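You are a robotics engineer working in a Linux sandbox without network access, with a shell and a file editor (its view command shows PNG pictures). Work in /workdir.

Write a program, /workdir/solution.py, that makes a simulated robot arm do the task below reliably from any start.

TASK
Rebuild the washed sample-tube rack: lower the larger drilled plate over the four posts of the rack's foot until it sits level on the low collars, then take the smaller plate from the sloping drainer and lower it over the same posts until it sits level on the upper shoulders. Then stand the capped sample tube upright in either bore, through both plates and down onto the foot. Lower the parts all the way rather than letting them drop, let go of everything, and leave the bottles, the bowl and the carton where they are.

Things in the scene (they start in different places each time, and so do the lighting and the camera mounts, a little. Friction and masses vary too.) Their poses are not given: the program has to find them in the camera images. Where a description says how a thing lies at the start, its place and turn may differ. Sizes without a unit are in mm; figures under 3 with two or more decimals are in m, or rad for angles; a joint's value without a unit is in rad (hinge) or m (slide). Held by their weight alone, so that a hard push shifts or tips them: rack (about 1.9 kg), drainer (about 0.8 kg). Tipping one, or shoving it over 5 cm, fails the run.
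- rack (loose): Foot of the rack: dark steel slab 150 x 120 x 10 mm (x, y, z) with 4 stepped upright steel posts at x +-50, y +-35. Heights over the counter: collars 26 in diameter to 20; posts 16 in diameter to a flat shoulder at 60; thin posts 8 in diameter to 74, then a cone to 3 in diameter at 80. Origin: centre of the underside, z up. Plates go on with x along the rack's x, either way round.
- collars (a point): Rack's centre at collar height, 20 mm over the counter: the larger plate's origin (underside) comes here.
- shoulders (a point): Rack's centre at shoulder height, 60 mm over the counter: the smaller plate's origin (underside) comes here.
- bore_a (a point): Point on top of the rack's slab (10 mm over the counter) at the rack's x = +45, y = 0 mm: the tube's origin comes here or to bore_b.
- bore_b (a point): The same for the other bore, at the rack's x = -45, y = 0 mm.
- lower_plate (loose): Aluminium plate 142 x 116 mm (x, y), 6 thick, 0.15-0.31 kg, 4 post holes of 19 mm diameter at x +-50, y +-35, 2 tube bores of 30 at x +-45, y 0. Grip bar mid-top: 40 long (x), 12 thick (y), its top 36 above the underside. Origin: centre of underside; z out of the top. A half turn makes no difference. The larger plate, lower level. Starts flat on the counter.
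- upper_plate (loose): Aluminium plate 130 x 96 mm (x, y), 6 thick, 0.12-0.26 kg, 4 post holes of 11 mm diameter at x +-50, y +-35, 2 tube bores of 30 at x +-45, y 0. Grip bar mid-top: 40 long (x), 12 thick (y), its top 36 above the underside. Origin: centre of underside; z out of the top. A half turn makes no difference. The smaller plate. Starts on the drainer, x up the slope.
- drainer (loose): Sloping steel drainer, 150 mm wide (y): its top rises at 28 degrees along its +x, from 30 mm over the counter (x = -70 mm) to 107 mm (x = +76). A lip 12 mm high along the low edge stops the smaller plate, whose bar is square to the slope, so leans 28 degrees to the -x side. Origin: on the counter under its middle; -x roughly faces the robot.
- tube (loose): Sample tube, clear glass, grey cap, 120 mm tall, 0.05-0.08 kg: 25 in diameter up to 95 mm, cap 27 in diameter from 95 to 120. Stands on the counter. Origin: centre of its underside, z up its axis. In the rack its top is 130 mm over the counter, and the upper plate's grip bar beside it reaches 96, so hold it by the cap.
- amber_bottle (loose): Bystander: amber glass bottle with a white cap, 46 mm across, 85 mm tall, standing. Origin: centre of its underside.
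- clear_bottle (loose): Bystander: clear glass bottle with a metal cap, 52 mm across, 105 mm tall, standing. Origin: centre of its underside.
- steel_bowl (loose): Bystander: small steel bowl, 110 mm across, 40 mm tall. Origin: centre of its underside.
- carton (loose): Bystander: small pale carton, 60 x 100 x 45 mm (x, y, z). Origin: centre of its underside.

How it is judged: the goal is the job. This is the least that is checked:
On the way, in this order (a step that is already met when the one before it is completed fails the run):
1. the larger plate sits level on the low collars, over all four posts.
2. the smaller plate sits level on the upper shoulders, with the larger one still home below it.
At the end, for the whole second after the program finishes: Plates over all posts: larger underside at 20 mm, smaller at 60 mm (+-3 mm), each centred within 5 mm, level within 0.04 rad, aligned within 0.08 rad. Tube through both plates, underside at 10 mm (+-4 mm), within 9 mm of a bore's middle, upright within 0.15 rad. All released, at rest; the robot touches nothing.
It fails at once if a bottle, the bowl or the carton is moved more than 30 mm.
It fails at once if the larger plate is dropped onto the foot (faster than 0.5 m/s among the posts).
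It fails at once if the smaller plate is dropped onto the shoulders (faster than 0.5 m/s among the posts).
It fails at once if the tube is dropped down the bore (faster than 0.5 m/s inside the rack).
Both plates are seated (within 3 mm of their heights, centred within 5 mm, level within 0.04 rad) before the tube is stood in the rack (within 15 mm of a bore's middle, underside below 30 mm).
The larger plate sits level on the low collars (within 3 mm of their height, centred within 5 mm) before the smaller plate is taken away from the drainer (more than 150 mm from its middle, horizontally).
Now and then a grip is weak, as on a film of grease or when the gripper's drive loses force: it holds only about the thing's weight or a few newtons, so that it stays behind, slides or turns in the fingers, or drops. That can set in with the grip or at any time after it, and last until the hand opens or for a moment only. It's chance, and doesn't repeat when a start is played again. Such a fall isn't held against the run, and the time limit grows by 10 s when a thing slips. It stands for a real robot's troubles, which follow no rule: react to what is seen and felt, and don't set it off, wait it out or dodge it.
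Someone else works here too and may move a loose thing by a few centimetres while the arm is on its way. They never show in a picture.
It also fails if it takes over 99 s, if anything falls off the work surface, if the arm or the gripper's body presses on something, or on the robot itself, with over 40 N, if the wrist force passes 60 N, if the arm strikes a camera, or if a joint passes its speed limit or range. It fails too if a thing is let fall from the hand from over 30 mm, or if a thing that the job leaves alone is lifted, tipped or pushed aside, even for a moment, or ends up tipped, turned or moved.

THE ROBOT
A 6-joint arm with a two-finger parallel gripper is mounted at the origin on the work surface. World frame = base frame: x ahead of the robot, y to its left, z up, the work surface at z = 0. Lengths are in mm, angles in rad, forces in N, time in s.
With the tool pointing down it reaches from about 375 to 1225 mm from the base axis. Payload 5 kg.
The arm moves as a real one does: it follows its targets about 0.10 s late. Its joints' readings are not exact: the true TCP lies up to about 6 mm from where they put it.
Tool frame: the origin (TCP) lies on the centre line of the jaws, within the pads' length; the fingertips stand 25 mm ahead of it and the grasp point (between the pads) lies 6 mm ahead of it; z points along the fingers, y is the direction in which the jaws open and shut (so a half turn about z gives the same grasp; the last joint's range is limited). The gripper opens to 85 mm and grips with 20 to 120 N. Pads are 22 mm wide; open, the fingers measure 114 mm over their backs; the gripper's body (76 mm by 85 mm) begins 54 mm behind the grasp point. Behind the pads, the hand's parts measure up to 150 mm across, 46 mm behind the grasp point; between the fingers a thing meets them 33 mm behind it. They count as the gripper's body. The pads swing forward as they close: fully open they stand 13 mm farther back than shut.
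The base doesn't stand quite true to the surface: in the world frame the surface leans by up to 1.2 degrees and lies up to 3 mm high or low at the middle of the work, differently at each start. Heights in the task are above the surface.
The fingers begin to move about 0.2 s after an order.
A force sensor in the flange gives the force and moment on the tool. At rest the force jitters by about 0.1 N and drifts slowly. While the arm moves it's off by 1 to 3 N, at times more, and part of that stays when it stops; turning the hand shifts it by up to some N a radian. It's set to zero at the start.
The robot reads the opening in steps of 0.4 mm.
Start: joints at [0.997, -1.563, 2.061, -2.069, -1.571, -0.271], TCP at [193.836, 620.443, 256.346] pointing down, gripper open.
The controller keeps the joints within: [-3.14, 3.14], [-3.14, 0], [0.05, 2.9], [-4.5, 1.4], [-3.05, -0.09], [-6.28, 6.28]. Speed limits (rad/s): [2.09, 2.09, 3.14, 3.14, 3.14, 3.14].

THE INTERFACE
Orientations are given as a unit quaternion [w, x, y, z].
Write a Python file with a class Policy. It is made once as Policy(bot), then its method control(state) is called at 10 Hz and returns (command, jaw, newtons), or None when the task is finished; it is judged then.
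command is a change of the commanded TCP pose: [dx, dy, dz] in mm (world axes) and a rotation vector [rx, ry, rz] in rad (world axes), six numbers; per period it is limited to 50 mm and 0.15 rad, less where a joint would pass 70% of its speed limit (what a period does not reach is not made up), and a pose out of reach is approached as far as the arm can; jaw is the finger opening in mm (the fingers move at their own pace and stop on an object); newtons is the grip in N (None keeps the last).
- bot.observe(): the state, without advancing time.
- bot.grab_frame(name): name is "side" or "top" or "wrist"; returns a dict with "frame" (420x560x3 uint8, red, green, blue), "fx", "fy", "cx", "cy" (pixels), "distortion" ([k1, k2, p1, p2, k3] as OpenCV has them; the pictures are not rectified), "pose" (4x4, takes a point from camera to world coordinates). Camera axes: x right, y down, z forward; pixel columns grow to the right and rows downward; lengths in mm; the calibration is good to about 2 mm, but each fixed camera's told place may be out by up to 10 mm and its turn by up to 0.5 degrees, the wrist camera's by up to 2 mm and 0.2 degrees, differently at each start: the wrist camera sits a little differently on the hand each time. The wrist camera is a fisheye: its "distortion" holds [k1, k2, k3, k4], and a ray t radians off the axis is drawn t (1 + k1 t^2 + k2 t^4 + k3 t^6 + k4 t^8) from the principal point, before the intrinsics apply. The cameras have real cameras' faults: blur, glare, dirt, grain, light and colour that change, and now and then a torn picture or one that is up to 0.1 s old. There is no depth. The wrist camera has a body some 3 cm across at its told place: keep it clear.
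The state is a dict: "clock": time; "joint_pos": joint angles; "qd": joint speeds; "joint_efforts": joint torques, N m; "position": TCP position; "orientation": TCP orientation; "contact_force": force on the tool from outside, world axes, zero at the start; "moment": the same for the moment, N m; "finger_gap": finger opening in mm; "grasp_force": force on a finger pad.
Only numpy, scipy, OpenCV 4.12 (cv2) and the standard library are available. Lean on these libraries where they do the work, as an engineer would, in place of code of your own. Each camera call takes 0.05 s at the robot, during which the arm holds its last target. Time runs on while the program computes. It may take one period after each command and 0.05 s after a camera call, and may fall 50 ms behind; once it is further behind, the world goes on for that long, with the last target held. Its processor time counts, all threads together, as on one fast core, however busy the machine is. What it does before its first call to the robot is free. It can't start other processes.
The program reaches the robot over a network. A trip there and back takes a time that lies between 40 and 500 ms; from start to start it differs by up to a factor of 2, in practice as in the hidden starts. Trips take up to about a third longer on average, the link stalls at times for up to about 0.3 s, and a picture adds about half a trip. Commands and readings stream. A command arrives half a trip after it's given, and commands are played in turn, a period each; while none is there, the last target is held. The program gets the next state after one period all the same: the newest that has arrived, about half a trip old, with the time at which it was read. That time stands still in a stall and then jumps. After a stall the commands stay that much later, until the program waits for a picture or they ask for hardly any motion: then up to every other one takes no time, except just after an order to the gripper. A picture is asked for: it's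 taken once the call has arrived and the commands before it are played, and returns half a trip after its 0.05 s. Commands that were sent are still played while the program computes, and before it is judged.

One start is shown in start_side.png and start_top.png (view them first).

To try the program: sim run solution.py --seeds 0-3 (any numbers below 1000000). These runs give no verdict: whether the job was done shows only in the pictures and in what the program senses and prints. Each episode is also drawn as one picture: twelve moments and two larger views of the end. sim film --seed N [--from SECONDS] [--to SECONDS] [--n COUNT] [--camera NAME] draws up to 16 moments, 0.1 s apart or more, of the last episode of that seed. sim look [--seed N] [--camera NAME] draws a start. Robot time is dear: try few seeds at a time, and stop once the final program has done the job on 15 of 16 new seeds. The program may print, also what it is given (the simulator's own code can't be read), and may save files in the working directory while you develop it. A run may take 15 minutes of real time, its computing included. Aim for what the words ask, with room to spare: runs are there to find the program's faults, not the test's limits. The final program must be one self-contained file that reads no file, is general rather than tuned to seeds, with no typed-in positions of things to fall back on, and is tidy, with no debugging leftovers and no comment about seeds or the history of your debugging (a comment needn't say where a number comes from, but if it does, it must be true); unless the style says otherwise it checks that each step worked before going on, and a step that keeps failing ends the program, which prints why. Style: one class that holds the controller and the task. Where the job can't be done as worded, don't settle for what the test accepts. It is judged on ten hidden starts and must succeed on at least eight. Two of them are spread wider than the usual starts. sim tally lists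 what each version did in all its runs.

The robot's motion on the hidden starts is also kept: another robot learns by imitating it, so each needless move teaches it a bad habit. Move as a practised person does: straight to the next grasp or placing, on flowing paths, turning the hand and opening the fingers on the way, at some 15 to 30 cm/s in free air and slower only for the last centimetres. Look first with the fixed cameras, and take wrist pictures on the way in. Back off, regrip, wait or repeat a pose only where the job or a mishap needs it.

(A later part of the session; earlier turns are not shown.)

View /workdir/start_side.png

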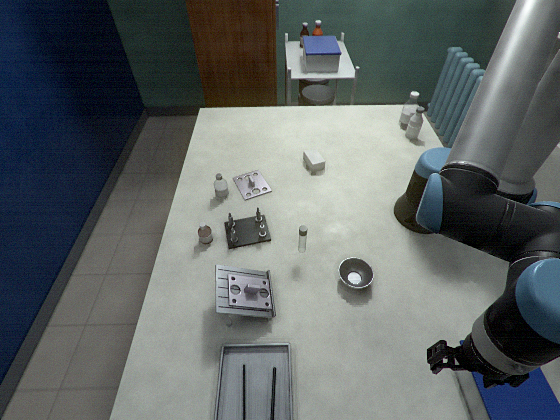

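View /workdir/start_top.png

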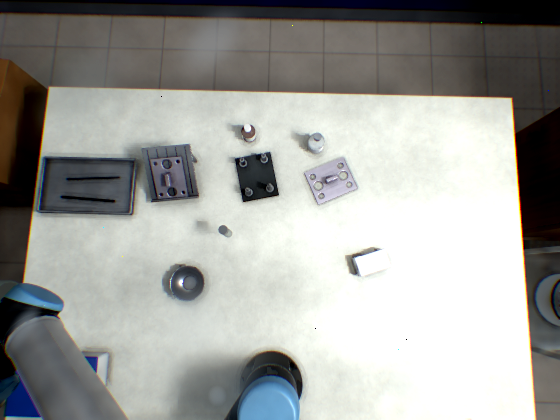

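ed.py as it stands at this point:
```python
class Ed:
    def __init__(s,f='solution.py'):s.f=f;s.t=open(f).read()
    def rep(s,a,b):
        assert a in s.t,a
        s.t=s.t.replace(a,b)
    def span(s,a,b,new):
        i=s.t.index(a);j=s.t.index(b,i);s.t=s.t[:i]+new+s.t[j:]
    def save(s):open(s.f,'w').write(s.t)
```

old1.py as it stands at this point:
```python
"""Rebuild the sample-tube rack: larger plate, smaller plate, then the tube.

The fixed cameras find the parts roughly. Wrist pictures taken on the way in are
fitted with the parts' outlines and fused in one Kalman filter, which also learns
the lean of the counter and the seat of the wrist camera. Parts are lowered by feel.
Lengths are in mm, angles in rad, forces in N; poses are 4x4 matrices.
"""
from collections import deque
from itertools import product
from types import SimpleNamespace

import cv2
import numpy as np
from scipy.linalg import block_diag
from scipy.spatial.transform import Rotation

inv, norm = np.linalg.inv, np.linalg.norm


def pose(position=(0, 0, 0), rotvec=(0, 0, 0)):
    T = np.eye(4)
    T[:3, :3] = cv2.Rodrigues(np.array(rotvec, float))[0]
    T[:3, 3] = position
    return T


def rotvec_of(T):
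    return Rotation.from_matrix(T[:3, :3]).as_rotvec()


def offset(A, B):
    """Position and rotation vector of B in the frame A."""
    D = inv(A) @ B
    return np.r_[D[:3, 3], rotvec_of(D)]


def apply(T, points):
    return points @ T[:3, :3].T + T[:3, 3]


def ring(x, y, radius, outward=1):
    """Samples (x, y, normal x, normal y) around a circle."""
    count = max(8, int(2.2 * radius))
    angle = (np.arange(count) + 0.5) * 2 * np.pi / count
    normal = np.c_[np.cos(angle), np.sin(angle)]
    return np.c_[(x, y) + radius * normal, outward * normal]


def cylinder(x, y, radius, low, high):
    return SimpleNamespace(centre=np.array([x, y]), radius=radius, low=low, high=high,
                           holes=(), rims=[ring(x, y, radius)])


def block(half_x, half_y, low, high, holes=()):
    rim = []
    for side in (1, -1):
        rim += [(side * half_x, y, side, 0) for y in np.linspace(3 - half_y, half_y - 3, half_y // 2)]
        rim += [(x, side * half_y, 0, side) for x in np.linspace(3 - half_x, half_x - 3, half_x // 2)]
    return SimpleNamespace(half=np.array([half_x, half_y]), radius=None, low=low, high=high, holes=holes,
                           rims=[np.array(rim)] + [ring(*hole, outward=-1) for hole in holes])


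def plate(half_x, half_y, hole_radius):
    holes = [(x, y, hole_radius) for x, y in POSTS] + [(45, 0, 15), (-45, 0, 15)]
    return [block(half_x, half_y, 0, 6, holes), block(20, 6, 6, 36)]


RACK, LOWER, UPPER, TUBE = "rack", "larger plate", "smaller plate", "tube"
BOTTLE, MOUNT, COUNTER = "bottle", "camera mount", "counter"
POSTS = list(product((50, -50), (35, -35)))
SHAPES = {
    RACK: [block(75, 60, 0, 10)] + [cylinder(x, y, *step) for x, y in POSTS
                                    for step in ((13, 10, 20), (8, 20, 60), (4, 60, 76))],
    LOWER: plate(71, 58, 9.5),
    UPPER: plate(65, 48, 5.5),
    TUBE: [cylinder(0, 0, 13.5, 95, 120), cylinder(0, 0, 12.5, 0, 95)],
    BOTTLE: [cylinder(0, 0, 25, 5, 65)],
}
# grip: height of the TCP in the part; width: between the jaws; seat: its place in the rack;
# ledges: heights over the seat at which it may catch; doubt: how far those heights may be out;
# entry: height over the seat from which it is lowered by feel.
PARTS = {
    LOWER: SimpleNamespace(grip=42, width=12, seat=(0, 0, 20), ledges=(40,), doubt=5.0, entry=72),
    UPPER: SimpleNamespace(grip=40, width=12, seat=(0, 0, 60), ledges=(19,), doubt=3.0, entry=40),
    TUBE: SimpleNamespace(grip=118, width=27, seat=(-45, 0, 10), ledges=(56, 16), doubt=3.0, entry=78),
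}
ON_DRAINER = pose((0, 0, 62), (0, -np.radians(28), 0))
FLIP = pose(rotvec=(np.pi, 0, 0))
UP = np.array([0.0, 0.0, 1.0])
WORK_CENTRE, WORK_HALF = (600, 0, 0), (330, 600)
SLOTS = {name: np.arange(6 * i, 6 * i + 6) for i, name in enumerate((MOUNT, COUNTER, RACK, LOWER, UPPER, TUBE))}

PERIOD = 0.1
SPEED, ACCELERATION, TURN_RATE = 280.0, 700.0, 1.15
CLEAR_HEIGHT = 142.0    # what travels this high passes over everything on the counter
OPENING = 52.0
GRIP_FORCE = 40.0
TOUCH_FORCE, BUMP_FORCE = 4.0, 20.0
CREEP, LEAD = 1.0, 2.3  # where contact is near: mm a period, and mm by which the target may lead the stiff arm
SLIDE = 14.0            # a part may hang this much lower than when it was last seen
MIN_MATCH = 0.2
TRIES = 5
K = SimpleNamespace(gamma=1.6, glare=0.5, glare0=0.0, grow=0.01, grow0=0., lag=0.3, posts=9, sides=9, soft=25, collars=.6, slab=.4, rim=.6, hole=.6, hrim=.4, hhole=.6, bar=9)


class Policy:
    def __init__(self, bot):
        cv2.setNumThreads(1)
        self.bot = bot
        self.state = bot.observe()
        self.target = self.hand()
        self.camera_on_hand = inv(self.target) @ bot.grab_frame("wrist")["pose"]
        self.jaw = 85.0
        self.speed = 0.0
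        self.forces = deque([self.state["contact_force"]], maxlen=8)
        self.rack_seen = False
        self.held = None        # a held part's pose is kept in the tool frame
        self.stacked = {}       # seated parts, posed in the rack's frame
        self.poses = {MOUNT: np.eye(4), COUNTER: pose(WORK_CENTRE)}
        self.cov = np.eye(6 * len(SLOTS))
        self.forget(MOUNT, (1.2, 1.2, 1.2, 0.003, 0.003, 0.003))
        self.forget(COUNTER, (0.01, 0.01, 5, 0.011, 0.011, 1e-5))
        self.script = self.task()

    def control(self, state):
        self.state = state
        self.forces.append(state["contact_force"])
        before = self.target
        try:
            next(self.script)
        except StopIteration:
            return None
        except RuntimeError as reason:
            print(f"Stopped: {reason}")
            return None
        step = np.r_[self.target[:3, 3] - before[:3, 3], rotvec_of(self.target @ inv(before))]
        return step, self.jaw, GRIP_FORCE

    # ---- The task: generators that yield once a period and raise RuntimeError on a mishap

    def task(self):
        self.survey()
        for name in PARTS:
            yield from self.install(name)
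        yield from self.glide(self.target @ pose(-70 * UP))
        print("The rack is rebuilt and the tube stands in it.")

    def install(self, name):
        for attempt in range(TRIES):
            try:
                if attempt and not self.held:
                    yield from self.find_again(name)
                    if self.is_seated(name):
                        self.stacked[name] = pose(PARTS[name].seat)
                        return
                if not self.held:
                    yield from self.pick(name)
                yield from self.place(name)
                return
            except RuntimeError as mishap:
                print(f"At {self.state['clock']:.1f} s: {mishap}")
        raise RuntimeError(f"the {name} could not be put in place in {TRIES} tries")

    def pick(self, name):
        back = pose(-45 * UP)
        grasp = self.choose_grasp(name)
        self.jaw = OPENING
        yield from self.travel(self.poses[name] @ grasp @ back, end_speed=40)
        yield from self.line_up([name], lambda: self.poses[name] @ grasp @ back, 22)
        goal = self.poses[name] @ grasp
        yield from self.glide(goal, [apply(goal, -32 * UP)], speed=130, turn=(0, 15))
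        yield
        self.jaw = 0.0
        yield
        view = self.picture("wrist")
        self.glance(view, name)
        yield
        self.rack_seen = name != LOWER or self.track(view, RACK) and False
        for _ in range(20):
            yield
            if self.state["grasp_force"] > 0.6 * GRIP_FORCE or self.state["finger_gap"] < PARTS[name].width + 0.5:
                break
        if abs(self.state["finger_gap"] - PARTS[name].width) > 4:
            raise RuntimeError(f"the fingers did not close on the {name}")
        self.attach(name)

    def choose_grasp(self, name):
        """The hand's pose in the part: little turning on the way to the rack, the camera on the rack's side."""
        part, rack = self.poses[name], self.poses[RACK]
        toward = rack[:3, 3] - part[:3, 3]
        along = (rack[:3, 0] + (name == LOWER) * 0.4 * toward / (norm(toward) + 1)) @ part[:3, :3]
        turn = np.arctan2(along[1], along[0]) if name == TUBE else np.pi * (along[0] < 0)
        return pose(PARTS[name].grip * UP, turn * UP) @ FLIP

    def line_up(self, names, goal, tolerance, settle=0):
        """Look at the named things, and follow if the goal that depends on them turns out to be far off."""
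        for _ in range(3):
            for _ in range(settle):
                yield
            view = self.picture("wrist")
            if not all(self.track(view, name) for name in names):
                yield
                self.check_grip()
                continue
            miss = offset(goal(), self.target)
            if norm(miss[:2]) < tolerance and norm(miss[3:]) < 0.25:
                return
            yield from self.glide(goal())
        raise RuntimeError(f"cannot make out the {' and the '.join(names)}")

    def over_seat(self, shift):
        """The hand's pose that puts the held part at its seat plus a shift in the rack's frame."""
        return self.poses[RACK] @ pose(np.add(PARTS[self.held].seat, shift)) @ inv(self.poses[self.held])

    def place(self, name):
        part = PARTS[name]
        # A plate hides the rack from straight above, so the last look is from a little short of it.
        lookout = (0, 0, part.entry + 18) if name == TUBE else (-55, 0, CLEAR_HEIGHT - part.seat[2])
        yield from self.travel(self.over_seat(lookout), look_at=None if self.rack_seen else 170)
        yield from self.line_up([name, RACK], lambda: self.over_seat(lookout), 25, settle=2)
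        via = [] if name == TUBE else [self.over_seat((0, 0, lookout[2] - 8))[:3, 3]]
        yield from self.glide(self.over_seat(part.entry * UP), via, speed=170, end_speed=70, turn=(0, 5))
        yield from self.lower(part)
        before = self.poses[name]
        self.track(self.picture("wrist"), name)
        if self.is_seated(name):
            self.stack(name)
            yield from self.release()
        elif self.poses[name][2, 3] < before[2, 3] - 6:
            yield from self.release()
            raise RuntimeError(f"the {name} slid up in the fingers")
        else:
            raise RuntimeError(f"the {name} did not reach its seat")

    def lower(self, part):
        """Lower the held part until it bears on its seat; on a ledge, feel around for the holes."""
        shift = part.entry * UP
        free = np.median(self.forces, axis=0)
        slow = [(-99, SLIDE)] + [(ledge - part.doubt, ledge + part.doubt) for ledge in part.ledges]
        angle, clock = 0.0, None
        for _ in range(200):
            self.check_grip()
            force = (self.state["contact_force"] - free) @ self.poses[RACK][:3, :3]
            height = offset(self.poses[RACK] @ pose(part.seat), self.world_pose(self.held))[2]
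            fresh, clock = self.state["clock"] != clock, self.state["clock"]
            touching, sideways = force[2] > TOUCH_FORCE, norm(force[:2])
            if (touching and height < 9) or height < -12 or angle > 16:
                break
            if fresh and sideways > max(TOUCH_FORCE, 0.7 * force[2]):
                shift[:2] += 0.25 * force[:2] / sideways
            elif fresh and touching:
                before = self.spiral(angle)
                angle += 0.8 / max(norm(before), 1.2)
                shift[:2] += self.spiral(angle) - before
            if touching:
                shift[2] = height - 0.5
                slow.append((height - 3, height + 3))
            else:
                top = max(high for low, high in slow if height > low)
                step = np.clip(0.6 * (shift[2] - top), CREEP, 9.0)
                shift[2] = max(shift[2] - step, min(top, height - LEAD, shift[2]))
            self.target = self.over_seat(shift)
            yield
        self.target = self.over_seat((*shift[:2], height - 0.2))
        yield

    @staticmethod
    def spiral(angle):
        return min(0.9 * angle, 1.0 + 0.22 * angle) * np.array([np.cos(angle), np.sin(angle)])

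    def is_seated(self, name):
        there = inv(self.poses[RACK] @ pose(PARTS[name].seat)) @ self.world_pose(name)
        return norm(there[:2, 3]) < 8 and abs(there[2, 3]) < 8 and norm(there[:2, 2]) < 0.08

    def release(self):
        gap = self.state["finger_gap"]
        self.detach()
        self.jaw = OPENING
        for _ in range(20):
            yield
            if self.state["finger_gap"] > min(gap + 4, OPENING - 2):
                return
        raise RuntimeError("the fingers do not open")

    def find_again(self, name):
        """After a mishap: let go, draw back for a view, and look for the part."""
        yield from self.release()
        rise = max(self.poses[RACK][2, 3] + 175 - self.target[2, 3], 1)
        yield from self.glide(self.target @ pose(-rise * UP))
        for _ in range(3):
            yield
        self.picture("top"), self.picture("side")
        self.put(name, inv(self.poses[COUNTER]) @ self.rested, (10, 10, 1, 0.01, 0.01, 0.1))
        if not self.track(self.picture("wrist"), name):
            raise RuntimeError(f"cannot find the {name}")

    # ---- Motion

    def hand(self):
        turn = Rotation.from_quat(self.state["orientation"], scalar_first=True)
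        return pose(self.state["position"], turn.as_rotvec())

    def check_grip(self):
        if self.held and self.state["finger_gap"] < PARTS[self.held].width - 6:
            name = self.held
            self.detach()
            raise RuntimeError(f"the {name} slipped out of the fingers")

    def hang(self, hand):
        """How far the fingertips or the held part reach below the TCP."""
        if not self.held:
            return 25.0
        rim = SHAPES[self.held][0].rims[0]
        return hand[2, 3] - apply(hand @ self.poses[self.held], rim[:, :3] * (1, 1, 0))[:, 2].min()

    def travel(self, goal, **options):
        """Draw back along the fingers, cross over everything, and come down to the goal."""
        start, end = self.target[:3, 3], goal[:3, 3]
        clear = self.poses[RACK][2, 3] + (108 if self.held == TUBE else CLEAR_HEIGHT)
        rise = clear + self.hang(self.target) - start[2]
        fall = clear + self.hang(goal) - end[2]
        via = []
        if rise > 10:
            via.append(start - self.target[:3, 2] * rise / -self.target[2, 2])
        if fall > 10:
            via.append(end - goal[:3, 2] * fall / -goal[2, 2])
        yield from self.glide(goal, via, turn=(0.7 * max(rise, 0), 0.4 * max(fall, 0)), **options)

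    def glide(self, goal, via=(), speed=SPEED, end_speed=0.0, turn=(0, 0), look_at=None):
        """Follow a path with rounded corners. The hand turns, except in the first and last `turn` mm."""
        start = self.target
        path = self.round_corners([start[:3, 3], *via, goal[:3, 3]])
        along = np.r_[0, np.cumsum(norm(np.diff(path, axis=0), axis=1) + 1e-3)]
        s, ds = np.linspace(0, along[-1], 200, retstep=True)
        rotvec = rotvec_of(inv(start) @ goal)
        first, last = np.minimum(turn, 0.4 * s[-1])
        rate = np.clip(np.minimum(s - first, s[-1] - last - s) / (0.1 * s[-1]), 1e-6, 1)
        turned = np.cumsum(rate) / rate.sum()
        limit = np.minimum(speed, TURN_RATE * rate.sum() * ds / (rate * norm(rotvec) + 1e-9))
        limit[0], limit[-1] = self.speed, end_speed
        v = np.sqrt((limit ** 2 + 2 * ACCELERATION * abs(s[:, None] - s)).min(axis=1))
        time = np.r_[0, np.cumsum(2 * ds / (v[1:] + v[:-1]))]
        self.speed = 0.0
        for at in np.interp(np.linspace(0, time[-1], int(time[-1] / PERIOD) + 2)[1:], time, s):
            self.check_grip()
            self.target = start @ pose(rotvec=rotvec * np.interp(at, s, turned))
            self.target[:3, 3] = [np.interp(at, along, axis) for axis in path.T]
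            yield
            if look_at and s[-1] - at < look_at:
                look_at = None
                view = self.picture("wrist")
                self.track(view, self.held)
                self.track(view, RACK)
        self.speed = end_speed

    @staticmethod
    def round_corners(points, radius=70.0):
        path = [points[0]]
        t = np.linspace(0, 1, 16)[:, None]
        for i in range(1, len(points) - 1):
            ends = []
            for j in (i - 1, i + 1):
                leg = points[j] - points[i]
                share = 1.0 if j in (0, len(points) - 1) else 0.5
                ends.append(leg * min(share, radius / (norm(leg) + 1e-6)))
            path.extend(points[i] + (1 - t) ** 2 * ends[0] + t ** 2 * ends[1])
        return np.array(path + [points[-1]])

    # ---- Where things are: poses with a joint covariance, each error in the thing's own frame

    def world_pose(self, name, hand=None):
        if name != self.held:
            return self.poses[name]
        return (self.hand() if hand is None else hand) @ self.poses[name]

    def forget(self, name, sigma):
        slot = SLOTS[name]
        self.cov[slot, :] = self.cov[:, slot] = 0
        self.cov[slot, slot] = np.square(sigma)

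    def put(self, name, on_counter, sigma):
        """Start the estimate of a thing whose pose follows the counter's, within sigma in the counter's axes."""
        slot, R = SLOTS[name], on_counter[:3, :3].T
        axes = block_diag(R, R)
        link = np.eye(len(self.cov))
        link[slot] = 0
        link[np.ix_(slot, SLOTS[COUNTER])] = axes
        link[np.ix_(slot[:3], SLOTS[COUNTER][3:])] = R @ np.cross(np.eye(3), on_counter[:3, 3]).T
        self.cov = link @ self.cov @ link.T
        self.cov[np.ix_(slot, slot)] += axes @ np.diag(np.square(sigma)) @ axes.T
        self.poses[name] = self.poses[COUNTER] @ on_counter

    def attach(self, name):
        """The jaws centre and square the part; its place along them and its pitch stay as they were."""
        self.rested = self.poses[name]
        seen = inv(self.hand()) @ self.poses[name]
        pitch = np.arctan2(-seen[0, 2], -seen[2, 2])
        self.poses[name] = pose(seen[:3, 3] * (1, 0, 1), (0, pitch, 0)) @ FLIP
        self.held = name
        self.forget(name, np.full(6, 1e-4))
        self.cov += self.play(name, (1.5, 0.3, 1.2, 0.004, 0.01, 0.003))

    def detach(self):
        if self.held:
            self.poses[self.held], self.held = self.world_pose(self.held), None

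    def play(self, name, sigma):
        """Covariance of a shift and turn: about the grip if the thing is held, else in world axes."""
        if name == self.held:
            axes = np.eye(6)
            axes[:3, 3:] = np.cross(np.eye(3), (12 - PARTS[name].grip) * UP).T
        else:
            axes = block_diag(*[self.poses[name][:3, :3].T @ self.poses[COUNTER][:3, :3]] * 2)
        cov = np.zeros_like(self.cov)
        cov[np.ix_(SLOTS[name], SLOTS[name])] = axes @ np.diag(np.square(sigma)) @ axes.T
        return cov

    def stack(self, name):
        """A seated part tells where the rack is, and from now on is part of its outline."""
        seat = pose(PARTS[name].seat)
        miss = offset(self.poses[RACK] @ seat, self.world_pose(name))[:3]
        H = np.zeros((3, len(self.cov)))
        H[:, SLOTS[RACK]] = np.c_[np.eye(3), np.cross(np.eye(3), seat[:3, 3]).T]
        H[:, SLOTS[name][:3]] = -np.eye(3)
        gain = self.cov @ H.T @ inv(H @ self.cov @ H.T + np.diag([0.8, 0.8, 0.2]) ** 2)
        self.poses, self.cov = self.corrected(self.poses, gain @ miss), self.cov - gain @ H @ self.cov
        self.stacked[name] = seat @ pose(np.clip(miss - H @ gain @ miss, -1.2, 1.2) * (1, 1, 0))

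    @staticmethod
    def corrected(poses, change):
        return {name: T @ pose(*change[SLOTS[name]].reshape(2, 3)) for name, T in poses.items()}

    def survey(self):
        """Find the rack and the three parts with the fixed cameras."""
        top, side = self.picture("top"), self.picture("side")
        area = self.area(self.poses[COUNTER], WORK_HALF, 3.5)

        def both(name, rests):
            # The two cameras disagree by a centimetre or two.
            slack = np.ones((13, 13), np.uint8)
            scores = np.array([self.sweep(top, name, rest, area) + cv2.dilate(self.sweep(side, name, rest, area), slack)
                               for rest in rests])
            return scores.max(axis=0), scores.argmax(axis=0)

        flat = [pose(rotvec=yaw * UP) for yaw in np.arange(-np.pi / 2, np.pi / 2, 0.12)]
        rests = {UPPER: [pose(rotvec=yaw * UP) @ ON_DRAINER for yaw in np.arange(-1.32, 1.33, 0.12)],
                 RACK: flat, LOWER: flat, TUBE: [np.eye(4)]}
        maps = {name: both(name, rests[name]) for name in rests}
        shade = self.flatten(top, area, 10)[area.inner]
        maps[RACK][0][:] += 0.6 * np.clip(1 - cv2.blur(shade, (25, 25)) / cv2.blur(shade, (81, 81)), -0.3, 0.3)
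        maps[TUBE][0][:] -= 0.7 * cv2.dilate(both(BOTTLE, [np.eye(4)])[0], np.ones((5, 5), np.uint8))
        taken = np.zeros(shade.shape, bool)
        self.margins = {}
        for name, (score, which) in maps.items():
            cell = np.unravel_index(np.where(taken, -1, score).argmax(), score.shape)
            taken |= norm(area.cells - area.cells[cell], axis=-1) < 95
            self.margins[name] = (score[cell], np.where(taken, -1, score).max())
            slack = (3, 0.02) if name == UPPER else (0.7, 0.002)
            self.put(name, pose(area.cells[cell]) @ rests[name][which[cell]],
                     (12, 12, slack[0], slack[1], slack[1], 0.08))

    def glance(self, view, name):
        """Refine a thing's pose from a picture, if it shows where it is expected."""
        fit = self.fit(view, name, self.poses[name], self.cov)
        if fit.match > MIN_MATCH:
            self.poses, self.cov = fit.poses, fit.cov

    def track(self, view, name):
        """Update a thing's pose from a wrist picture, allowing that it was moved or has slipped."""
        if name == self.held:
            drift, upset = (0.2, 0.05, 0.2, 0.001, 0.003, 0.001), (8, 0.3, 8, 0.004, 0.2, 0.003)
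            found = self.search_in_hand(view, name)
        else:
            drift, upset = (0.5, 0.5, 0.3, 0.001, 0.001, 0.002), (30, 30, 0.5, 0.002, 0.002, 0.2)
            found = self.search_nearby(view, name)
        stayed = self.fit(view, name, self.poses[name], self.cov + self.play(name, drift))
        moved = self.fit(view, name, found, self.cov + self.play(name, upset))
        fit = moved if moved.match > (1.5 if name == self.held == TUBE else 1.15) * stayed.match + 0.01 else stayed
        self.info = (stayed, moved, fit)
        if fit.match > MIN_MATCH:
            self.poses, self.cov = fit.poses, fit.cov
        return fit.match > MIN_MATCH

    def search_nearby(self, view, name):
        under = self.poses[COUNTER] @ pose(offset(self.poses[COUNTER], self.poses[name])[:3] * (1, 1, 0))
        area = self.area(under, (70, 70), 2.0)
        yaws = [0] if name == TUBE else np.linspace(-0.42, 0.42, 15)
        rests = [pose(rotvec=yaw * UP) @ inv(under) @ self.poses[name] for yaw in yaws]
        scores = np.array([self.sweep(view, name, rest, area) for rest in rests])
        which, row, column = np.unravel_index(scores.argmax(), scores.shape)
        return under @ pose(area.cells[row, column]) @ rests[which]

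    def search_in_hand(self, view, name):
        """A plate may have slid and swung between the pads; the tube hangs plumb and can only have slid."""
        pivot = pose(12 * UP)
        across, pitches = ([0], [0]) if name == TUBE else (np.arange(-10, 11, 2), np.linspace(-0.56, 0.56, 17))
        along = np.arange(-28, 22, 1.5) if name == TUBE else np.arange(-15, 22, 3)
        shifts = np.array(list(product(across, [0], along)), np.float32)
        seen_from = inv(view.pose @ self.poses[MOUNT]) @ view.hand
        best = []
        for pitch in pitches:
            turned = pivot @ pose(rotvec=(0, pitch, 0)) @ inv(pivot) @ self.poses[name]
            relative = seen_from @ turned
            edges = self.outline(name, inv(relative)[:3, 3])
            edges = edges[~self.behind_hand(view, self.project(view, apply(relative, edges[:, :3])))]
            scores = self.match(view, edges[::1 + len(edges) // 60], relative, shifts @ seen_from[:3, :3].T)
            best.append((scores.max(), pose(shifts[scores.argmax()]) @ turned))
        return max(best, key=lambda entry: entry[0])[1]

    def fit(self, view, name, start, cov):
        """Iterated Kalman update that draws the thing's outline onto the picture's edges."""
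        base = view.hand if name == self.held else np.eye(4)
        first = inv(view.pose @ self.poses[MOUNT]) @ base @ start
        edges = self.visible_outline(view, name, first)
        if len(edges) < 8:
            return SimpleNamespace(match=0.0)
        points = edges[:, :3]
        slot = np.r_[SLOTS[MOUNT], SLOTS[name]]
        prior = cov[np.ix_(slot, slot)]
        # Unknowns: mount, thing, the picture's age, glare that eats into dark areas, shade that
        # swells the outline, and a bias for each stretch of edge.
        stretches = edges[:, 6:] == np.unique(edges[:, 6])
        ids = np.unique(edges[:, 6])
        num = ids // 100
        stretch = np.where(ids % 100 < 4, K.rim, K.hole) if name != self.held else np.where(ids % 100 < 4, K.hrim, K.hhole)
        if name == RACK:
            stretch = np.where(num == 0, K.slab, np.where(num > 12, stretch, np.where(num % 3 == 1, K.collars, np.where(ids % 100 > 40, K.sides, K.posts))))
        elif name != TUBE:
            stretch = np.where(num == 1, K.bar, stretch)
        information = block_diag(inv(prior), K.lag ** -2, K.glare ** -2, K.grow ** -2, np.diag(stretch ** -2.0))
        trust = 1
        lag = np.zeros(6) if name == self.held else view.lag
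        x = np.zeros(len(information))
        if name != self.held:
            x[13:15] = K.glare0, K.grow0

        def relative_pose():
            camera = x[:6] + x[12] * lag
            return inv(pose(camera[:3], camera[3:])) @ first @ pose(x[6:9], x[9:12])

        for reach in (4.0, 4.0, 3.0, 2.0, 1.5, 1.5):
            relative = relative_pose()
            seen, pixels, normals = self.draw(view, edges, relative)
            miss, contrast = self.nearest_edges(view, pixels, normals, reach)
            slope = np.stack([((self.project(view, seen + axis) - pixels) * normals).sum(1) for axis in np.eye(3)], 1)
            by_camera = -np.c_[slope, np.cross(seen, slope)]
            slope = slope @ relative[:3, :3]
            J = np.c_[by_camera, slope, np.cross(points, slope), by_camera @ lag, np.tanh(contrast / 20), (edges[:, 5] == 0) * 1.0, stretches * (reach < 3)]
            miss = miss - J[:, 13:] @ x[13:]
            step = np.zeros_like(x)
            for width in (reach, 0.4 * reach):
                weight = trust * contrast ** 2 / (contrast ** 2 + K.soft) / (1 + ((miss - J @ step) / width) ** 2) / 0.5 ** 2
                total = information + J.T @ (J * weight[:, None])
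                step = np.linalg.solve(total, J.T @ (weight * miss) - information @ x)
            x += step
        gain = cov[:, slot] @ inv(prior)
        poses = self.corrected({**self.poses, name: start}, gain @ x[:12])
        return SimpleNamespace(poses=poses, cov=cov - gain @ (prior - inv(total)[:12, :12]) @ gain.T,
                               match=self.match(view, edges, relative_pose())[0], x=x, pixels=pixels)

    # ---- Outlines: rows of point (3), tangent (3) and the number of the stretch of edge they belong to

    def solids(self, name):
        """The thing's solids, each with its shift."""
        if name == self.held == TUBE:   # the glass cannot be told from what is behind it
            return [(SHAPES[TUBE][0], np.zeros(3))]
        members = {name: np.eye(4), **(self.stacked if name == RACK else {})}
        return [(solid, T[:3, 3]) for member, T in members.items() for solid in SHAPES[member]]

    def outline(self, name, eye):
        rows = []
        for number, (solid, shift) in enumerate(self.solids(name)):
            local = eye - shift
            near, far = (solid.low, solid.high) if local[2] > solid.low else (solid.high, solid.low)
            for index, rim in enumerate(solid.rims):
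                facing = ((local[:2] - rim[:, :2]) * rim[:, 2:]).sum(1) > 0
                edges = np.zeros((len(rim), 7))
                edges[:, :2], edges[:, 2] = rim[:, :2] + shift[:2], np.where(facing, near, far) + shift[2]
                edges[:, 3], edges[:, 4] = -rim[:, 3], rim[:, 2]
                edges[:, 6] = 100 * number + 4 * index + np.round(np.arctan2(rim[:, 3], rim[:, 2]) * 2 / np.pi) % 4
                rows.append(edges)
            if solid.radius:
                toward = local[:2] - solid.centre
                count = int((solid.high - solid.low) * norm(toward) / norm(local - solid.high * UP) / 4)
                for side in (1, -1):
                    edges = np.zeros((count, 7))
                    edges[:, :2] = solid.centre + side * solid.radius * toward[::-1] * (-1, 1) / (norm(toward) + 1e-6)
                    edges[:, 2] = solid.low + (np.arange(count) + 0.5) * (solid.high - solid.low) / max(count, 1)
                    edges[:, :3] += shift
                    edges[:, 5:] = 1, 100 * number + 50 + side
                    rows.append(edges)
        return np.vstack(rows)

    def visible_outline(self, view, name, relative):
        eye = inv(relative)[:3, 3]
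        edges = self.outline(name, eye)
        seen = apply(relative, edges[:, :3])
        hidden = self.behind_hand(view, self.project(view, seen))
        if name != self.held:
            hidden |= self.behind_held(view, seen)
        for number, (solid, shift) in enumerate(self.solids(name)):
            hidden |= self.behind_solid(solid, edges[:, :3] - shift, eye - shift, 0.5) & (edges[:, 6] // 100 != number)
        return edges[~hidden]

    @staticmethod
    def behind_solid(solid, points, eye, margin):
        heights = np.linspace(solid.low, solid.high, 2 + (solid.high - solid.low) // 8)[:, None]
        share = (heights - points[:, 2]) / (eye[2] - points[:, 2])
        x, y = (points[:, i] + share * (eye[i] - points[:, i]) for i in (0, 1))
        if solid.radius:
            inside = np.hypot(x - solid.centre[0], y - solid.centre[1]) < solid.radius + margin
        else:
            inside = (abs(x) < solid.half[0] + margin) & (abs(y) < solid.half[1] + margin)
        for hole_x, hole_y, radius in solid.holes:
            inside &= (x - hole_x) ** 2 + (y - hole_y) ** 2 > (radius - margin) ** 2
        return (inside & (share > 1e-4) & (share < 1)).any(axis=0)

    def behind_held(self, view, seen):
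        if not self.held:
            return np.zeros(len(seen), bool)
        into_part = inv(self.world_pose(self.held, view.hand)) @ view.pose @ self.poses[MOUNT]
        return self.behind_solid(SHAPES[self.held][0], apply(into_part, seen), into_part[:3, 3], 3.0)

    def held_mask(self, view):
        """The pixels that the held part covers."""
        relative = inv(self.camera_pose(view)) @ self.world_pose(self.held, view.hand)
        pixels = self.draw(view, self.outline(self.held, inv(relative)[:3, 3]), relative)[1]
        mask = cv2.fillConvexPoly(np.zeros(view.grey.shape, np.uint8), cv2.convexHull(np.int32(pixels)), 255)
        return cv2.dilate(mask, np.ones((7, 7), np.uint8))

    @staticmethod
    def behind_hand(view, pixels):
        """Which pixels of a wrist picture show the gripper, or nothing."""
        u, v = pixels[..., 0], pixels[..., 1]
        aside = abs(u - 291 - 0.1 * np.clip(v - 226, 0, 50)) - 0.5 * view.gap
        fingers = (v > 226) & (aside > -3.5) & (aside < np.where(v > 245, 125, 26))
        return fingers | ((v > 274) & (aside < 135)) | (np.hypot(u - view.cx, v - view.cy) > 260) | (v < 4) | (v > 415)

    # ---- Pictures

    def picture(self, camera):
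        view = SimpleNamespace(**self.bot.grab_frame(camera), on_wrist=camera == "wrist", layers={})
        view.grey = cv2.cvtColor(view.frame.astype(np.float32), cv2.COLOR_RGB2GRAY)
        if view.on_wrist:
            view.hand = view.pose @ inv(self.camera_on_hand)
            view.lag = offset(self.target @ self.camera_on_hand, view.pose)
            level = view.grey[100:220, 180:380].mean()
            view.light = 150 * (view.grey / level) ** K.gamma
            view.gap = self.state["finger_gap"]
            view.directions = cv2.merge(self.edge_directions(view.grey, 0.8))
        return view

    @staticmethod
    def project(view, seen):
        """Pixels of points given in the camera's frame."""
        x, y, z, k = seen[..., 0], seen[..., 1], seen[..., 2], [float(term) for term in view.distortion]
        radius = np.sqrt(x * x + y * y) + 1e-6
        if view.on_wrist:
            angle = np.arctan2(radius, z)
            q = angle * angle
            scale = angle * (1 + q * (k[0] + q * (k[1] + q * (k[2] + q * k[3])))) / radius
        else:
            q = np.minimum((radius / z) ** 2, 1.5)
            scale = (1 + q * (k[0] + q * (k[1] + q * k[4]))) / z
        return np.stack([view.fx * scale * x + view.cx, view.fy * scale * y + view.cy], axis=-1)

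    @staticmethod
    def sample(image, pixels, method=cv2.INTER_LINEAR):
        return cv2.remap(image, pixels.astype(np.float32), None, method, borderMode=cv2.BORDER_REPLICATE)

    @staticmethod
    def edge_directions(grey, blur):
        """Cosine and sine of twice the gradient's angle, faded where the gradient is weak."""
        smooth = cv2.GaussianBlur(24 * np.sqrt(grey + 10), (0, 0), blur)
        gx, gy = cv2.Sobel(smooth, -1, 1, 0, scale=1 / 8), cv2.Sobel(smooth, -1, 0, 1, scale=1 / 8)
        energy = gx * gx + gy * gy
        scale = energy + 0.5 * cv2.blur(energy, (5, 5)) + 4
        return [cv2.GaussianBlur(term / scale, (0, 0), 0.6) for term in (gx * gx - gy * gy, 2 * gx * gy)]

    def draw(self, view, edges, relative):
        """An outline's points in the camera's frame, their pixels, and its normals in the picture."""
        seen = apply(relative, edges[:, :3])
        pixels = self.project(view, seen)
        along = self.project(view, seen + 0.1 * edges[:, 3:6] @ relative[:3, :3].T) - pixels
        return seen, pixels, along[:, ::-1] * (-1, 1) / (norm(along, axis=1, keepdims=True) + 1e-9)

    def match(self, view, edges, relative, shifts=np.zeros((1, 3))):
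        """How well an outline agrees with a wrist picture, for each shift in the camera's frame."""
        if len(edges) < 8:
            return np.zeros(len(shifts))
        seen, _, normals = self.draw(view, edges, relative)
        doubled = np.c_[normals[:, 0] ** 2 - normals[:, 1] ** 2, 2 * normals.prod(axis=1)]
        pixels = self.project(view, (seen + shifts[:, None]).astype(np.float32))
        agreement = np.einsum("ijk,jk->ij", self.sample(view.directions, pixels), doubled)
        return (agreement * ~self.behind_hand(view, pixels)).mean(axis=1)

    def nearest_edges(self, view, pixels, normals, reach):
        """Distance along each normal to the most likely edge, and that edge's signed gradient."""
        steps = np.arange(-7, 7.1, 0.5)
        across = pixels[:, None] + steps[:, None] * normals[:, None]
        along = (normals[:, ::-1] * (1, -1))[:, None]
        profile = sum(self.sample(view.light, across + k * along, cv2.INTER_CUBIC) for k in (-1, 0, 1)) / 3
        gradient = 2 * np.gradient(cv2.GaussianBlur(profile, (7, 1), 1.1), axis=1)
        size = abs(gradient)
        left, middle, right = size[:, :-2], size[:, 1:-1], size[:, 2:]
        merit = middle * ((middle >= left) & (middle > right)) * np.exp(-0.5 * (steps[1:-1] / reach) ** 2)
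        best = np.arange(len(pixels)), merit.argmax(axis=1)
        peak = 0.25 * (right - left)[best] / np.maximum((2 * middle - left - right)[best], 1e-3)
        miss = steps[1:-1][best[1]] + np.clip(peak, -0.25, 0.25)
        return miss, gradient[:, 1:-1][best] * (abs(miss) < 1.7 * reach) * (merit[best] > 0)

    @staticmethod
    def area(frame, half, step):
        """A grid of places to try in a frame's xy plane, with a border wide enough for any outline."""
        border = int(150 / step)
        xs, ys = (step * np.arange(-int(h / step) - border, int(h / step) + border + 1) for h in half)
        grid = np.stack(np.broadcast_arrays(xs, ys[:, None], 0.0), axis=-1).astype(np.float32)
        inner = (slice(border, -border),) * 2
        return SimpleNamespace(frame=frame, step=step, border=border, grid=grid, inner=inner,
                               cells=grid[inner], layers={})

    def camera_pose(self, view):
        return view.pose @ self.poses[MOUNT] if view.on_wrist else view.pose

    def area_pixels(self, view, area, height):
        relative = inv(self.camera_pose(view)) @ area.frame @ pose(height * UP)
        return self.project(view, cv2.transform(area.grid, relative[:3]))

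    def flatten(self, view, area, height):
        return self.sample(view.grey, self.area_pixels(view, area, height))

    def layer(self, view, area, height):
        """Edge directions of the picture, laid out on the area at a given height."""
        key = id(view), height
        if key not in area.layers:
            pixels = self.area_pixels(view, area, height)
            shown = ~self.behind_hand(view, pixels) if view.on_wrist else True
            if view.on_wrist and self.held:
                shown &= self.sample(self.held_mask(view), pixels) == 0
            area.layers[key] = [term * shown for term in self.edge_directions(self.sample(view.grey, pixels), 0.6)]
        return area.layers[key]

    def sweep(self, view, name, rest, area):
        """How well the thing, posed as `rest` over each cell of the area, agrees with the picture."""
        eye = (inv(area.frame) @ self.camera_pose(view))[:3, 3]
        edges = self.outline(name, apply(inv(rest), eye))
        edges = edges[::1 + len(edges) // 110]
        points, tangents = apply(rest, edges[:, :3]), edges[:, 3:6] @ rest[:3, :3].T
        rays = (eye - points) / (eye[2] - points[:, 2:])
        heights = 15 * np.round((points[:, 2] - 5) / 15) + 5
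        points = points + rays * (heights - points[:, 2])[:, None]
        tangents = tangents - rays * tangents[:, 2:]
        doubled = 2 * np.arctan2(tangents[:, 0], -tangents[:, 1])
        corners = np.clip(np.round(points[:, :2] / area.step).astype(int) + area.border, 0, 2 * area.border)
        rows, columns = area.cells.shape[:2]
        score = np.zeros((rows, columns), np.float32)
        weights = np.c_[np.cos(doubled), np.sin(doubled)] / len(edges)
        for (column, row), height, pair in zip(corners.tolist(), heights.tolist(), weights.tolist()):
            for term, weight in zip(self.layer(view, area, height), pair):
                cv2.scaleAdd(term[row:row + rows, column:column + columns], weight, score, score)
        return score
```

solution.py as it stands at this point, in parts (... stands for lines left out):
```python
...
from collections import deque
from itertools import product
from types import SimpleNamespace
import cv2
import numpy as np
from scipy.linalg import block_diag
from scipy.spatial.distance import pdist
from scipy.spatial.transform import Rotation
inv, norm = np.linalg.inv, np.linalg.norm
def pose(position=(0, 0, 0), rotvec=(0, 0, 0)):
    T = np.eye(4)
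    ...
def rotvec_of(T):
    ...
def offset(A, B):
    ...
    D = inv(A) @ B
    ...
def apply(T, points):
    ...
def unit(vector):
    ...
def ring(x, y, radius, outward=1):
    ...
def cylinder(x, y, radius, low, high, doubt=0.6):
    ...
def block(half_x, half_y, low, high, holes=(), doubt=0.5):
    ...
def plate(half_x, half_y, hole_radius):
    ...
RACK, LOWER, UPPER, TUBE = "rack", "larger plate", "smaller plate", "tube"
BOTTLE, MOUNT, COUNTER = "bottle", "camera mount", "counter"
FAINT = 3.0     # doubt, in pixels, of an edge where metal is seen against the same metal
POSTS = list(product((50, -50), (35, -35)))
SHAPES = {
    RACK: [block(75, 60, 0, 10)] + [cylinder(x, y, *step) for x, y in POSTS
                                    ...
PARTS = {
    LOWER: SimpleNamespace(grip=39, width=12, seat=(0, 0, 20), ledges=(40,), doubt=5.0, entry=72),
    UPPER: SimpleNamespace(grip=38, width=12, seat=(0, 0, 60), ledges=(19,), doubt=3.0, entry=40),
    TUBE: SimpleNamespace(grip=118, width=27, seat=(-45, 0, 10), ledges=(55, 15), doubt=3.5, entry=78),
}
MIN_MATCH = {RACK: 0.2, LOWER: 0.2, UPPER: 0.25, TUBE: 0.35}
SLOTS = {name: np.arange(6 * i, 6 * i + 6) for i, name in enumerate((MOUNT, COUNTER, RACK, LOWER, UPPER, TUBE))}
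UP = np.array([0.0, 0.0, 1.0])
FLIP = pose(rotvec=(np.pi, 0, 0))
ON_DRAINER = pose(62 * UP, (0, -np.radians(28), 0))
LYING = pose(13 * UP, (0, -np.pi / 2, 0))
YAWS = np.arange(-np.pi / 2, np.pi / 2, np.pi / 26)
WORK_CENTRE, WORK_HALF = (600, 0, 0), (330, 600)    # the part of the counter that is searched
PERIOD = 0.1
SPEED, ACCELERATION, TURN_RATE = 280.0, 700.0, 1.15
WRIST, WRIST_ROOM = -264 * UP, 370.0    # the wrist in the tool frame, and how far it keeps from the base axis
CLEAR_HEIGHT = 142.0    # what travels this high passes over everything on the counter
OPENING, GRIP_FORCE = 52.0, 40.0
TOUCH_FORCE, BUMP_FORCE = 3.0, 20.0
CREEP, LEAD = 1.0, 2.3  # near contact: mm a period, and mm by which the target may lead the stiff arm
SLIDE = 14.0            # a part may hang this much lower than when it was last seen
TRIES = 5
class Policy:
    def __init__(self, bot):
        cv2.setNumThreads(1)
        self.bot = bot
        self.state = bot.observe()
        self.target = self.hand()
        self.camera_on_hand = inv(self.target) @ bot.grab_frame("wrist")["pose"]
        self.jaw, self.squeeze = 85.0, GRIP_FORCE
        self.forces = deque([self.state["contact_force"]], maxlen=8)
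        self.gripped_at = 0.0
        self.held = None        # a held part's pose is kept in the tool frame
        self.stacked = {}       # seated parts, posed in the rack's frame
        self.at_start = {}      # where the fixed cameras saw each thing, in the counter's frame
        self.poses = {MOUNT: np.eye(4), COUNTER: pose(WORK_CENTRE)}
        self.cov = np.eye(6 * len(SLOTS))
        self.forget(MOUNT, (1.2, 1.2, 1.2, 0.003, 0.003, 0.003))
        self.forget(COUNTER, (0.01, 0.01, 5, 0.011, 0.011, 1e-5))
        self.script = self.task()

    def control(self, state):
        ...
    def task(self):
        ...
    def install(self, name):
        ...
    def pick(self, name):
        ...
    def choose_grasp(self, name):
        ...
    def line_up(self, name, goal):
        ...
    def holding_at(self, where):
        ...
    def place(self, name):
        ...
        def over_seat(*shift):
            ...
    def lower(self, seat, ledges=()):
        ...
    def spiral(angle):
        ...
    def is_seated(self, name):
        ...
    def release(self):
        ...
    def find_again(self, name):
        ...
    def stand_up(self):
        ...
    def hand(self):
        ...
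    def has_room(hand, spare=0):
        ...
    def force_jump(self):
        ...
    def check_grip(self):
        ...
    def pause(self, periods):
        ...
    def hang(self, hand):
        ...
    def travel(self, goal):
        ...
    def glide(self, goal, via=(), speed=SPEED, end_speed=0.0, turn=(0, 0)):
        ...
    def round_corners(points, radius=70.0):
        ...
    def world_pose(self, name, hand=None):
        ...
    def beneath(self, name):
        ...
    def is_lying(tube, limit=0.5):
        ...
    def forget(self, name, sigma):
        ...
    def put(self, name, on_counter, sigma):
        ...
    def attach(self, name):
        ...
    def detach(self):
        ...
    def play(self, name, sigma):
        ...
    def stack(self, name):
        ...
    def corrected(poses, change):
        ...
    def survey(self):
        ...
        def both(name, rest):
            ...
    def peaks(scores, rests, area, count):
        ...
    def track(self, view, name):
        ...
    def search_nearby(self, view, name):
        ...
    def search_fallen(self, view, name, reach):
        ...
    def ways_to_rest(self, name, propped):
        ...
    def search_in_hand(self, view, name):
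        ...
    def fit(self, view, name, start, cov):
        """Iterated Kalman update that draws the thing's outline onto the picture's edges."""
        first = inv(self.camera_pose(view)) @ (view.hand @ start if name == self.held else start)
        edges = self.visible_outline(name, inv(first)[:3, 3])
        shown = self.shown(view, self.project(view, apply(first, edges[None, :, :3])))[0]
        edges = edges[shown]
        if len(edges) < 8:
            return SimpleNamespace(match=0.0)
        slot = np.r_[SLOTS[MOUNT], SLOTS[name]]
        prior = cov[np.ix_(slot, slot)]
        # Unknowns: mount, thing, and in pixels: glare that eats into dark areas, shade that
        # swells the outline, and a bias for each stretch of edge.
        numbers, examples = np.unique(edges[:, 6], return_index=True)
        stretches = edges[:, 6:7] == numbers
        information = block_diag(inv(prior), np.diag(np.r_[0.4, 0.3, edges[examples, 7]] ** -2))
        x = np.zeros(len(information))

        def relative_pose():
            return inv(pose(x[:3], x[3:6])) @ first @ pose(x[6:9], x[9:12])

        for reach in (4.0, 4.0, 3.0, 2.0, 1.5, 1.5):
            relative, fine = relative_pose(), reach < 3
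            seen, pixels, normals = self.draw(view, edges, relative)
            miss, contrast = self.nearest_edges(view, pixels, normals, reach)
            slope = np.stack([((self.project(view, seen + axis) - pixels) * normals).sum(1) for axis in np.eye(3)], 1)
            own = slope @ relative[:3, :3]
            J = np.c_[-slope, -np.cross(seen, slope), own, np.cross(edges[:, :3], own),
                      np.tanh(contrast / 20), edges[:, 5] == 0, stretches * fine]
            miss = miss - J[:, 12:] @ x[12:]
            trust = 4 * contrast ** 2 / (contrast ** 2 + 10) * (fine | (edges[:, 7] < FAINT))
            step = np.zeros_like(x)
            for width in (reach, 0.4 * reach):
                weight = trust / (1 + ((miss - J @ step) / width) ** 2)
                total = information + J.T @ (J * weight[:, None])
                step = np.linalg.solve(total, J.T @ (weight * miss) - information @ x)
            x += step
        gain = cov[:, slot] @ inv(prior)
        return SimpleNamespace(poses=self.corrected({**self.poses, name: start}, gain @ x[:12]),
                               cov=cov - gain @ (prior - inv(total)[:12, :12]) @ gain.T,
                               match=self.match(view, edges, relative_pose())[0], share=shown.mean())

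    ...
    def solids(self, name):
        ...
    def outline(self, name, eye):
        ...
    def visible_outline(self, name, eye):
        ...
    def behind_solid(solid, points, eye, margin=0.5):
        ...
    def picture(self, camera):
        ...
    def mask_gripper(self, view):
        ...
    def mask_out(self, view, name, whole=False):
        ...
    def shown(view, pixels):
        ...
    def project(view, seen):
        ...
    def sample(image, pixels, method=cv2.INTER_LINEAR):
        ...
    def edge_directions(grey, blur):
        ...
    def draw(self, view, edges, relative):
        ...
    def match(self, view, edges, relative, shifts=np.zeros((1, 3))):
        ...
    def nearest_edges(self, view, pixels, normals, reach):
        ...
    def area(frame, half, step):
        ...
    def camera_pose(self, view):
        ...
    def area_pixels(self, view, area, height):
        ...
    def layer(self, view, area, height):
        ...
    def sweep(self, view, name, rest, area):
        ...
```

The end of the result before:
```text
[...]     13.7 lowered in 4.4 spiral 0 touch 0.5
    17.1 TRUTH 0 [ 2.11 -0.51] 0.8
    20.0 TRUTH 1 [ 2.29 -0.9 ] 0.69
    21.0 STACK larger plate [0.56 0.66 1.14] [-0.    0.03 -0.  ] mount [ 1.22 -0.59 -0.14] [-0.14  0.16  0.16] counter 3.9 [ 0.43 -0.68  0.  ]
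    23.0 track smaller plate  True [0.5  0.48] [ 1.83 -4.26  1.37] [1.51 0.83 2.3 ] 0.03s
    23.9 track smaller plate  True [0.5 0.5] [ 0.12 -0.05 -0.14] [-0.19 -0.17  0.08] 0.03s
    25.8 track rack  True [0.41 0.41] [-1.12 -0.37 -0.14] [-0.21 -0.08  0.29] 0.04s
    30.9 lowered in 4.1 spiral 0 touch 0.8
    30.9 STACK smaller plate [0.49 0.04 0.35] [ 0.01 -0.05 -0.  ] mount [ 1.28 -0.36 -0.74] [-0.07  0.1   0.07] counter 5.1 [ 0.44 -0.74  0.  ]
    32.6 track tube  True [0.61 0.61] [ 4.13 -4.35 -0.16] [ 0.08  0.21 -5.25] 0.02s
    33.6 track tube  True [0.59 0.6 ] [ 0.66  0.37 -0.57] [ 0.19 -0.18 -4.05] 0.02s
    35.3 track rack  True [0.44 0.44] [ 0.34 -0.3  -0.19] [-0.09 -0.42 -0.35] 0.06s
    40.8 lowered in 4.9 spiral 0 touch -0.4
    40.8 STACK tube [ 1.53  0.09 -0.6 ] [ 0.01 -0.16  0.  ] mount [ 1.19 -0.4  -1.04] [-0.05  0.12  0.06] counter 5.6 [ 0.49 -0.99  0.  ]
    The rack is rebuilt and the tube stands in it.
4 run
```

```bash
cd /workdir; for s in 12 13 14 15; do cp logs/s$s.pkl truth/; done; cp logs/s4.pkl truth/s16.pkl; cp solution.py keep.py; python3 - <<'E'
from ed import Ed
e=Ed()
e.rep("TRIES = 5","TRIES = 5\nK=SimpleNamespace(glare=.4,grow=.3,rgrow=.3,rglare=.4,pl=1.,rk=1.,hd=1.,gamma=2.2,soft=10,tilt=.011,faint=3.,col=1.,hgrow=.3,zc=0.)")
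e.rep("np.r_[0.4, 0.3, edges[examples, 7]]","np.r_[K.rglare if name==RACK else K.glare, K.rgrow if name==RACK else K.hgrow if name==self.held else K.grow, np.where(edges[examples, 7]>2,np.where(edges[examples,5]>0,K.faint,3),edges[examples,7]*np.where(edges[examples,7]==.6,K.col,1))*(K.rk if name==RACK else K.hd if name==self.held else K.pl)]")
e.rep("** 2.2","** K.gamma");e.rep("contrast ** 2 + 10","contrast ** 2 + K.soft");e.rep("0.011, 0.011","K.tilt,K.tilt");e.rep("pose(WORK_CENTRE)","pose((600,0,K.zc))")
e.save()
E
python3 ev.py "
run(1)
B=dict(pl=2.5,rgrow=.05,tilt=.009)
run(1,**B)
for kw in (dict(pl=1),dict(pl=4),dict(rgrow=.3),dict(rglare=.1),dict(rk=.5),dict(hd=.5),dict(hd=2),dict(gamma=1.6),dict(soft=40),dict(faint=.7),dict(col=2),dict(col=.5),dict(hgrow=.05),dict(grow=.05),dict(zc=3),dict(tilt=.006)):
  print(kw,end=' ');run(**{**B,**kw})
" | sed "s/ {'pl.*} / /"
```

```text
[[ 0.    1.05  1.   -4.87 -0.39  1.74 31.85]
 [ 1.    1.6   0.39  1.7   0.18 -0.08 39.51]
 [ 3.   -1.93 -0.26 -2.63  0.42 -0.18 45.01]
 [ 5.   -0.41  0.19 -1.6   0.38  0.26 47.11]
 [ 6.    0.26 -1.77  1.47  1.46 -1.09 42.25]
 [ 7.   -1.63 -0.74  0.86  0.12 -1.76 43.62]
 [ 8.    0.24  1.21 -2.17 -1.27 -1.73 39.74]
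 [ 9.   -0.68 -0.65 -1.15  0.14  0.82 43.96]
 [10.   -0.14  0.6  -3.35  0.99  1.5  42.62]
 [11.    0.09  1.04  1.06 -0.31 -2.54 35.67]
 [12.    0.75  1.56  4.61  0.   -1.41 36.13]
 [13.    0.37  1.34  6.27  0.   -2.56 36.66]
 [14.   -0.32  0.13 -0.35  0.   -1.   38.6 ]
 [15.    0.8   0.69  0.45  0.    0.25 40.05]
 [16.    0.24 -0.23 -1.7  -0.   -0.74 38.53]]
{} mean [ 0.02  0.3  -0.09  0.11 -0.57] sd [0.91 0.88 2.84 0.59 1.29] xy med/rms/max [1.23 1.3  1.95]
[[ 0.    0.5   0.77 -1.91 -0.48  1.67 32.59]
 [ 1.    0.22  0.73  3.5   0.25 -1.05 40.29]
 [ 3.   -1.73  0.18 -0.78  0.31 -0.67 45.12]
 [ 5.   -0.77  0.24 -0.35  0.32  0.21 46.57]
 [ 6.    1.14 -1.24  0.24  1.67  1.07 40.88]
 [ 7.   -1.56 -0.66  1.01  0.11 -1.65 43.52]
 [ 8.   -0.28  1.08 -0.5  -1.41 -2.13 40.24]
 [ 9.   -0.91 -0.67 -0.7   0.14  0.85 43.59]
 [10.   -0.78  0.63 -0.87  0.88  1.18 42.97]
 [11.    0.31  1.38  0.84 -0.37 -1.7  35.56]
 [12.    0.67  0.93  4.66 -0.27 -1.97 36.72]
 [13.   -0.32  0.14  4.42  0.04 -1.7  35.61]
 [14.   -0.4   0.39 -1.1   0.04 -0.15 37.48]
 [15.    0.82  0.75 -1.08  0.03  1.31 38.51]
 [16.    0.26 -0.48 -1.62  0.12 -1.04 38.82]]
{'pl': 2.5, 'rgrow': 0.05, 'tilt': 0.009} mean [-0.19  0.28  0.38  0.09 -0.39] sd [0.82 0.72 2.06 0.64 1.3 ] xy med/rms/max [1.12 1.14 1.74]
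{'pl': 1} mean [-0.09  0.35  0.26  0.1  -0.55] sd [0.83 0.74 2.54 0.64 1.32] xy med/rms/max [1.09 1.16 1.74]
{'pl': 4} mean [-0.17  0.24  0.22  0.1  -0.57] sd [0.94 0.72 2.15 0.64 1.25] xy med/rms/max [1.18 1.22 2.04]
{'rgrow': 0.3} mean [-0.06  0.18 -0.23  0.11 -0.37] sd [0.89 0.83 2.29 0.59 1.3 ] xy med/rms/max [0.91 1.23 2.14]
{'rglare': 0.1} mean [-0.26  0.25  0.03  0.13 -0.38] sd [0.78 0.87 2.24 0.63 1.3 ] xy med/rms/max [1.09 1.23 2.01]
{'rk': 0.5} mean [-0.17  0.19  0.19  0.08 -0.38] sd [0.87 0.79 2.07 0.6  1.29] xy med/rms/max [1.17 1.2  1.59]
{'hd': 0.5} mean [-0.15  0.3   0.22  0.08 -0.33] sd [0.86 0.7  2.19 0.67 1.34] xy med/rms/max [1.14 1.16 1.74]
{'hd': 2} mean [-0.15  0.25  0.42  0.12 -0.45] sd [0.85 0.83 2.02 0.63 1.19] xy med/rms/max [1.06 1.22 1.9 ]
{'gamma': 1.6} mean [-0.31  0.1   0.75  0.2  -0.38] sd [0.85 0.77 2.1  0.65 1.33] xy med/rms/max [0.95 1.19 2.04]
{'soft': 40} mean [-0.09  0.23  0.29  0.12 -0.39] sd [0.84 0.77 1.81 0.66 1.2 ] xy med/rms/max [1.09 1.16 1.64]
{'faint': 0.7} mean [-0.08  0.21  0.08  0.13 -0.38] sd [0.85 0.75 2.03 0.63 1.3 ] xy med/rms/max [1.12 1.16 1.79]
{'col': 2} mean [-0.05  0.17  0.19  0.14 -0.38] sd [0.8  0.77 2.12 0.67 1.3 ] xy med/rms/max [0.84 1.13 2.27]
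{'col': 0.5} mean [-0.32  0.29  0.36  0.07 -0.38] sd [0.9  0.73 2.05 0.58 1.29] xy med/rms/max [1.26 1.23 2.01]
{'hgrow': 0.05} mean [-0.16  0.31  0.31  0.1  -0.38] sd [0.85 0.8  2.04 0.64 1.3 ] xy med/rms/max [1.03 1.22 1.88]
{'grow': 0.05} mean [-0.21  0.31  0.32  0.1  -0.36] sd [0.84 0.78 2.27 0.65 1.25] xy med/rms/max [1.16 1.21 1.98]
{'zc': 3} mean [-0.13  0.29 -0.63  0.06 -0.16] sd [0.87 0.98 1.7  0.68 1.48] xy med/rms/max [1.11 1.35 2.47]
{'tilt': 0.006} mean [-0.19  0.2   0.09  0.1  -0.38] sd [0.89 0.83 1.88 0.64 1.29] xy med/rms/max [0.97 1.25 2.09]
```

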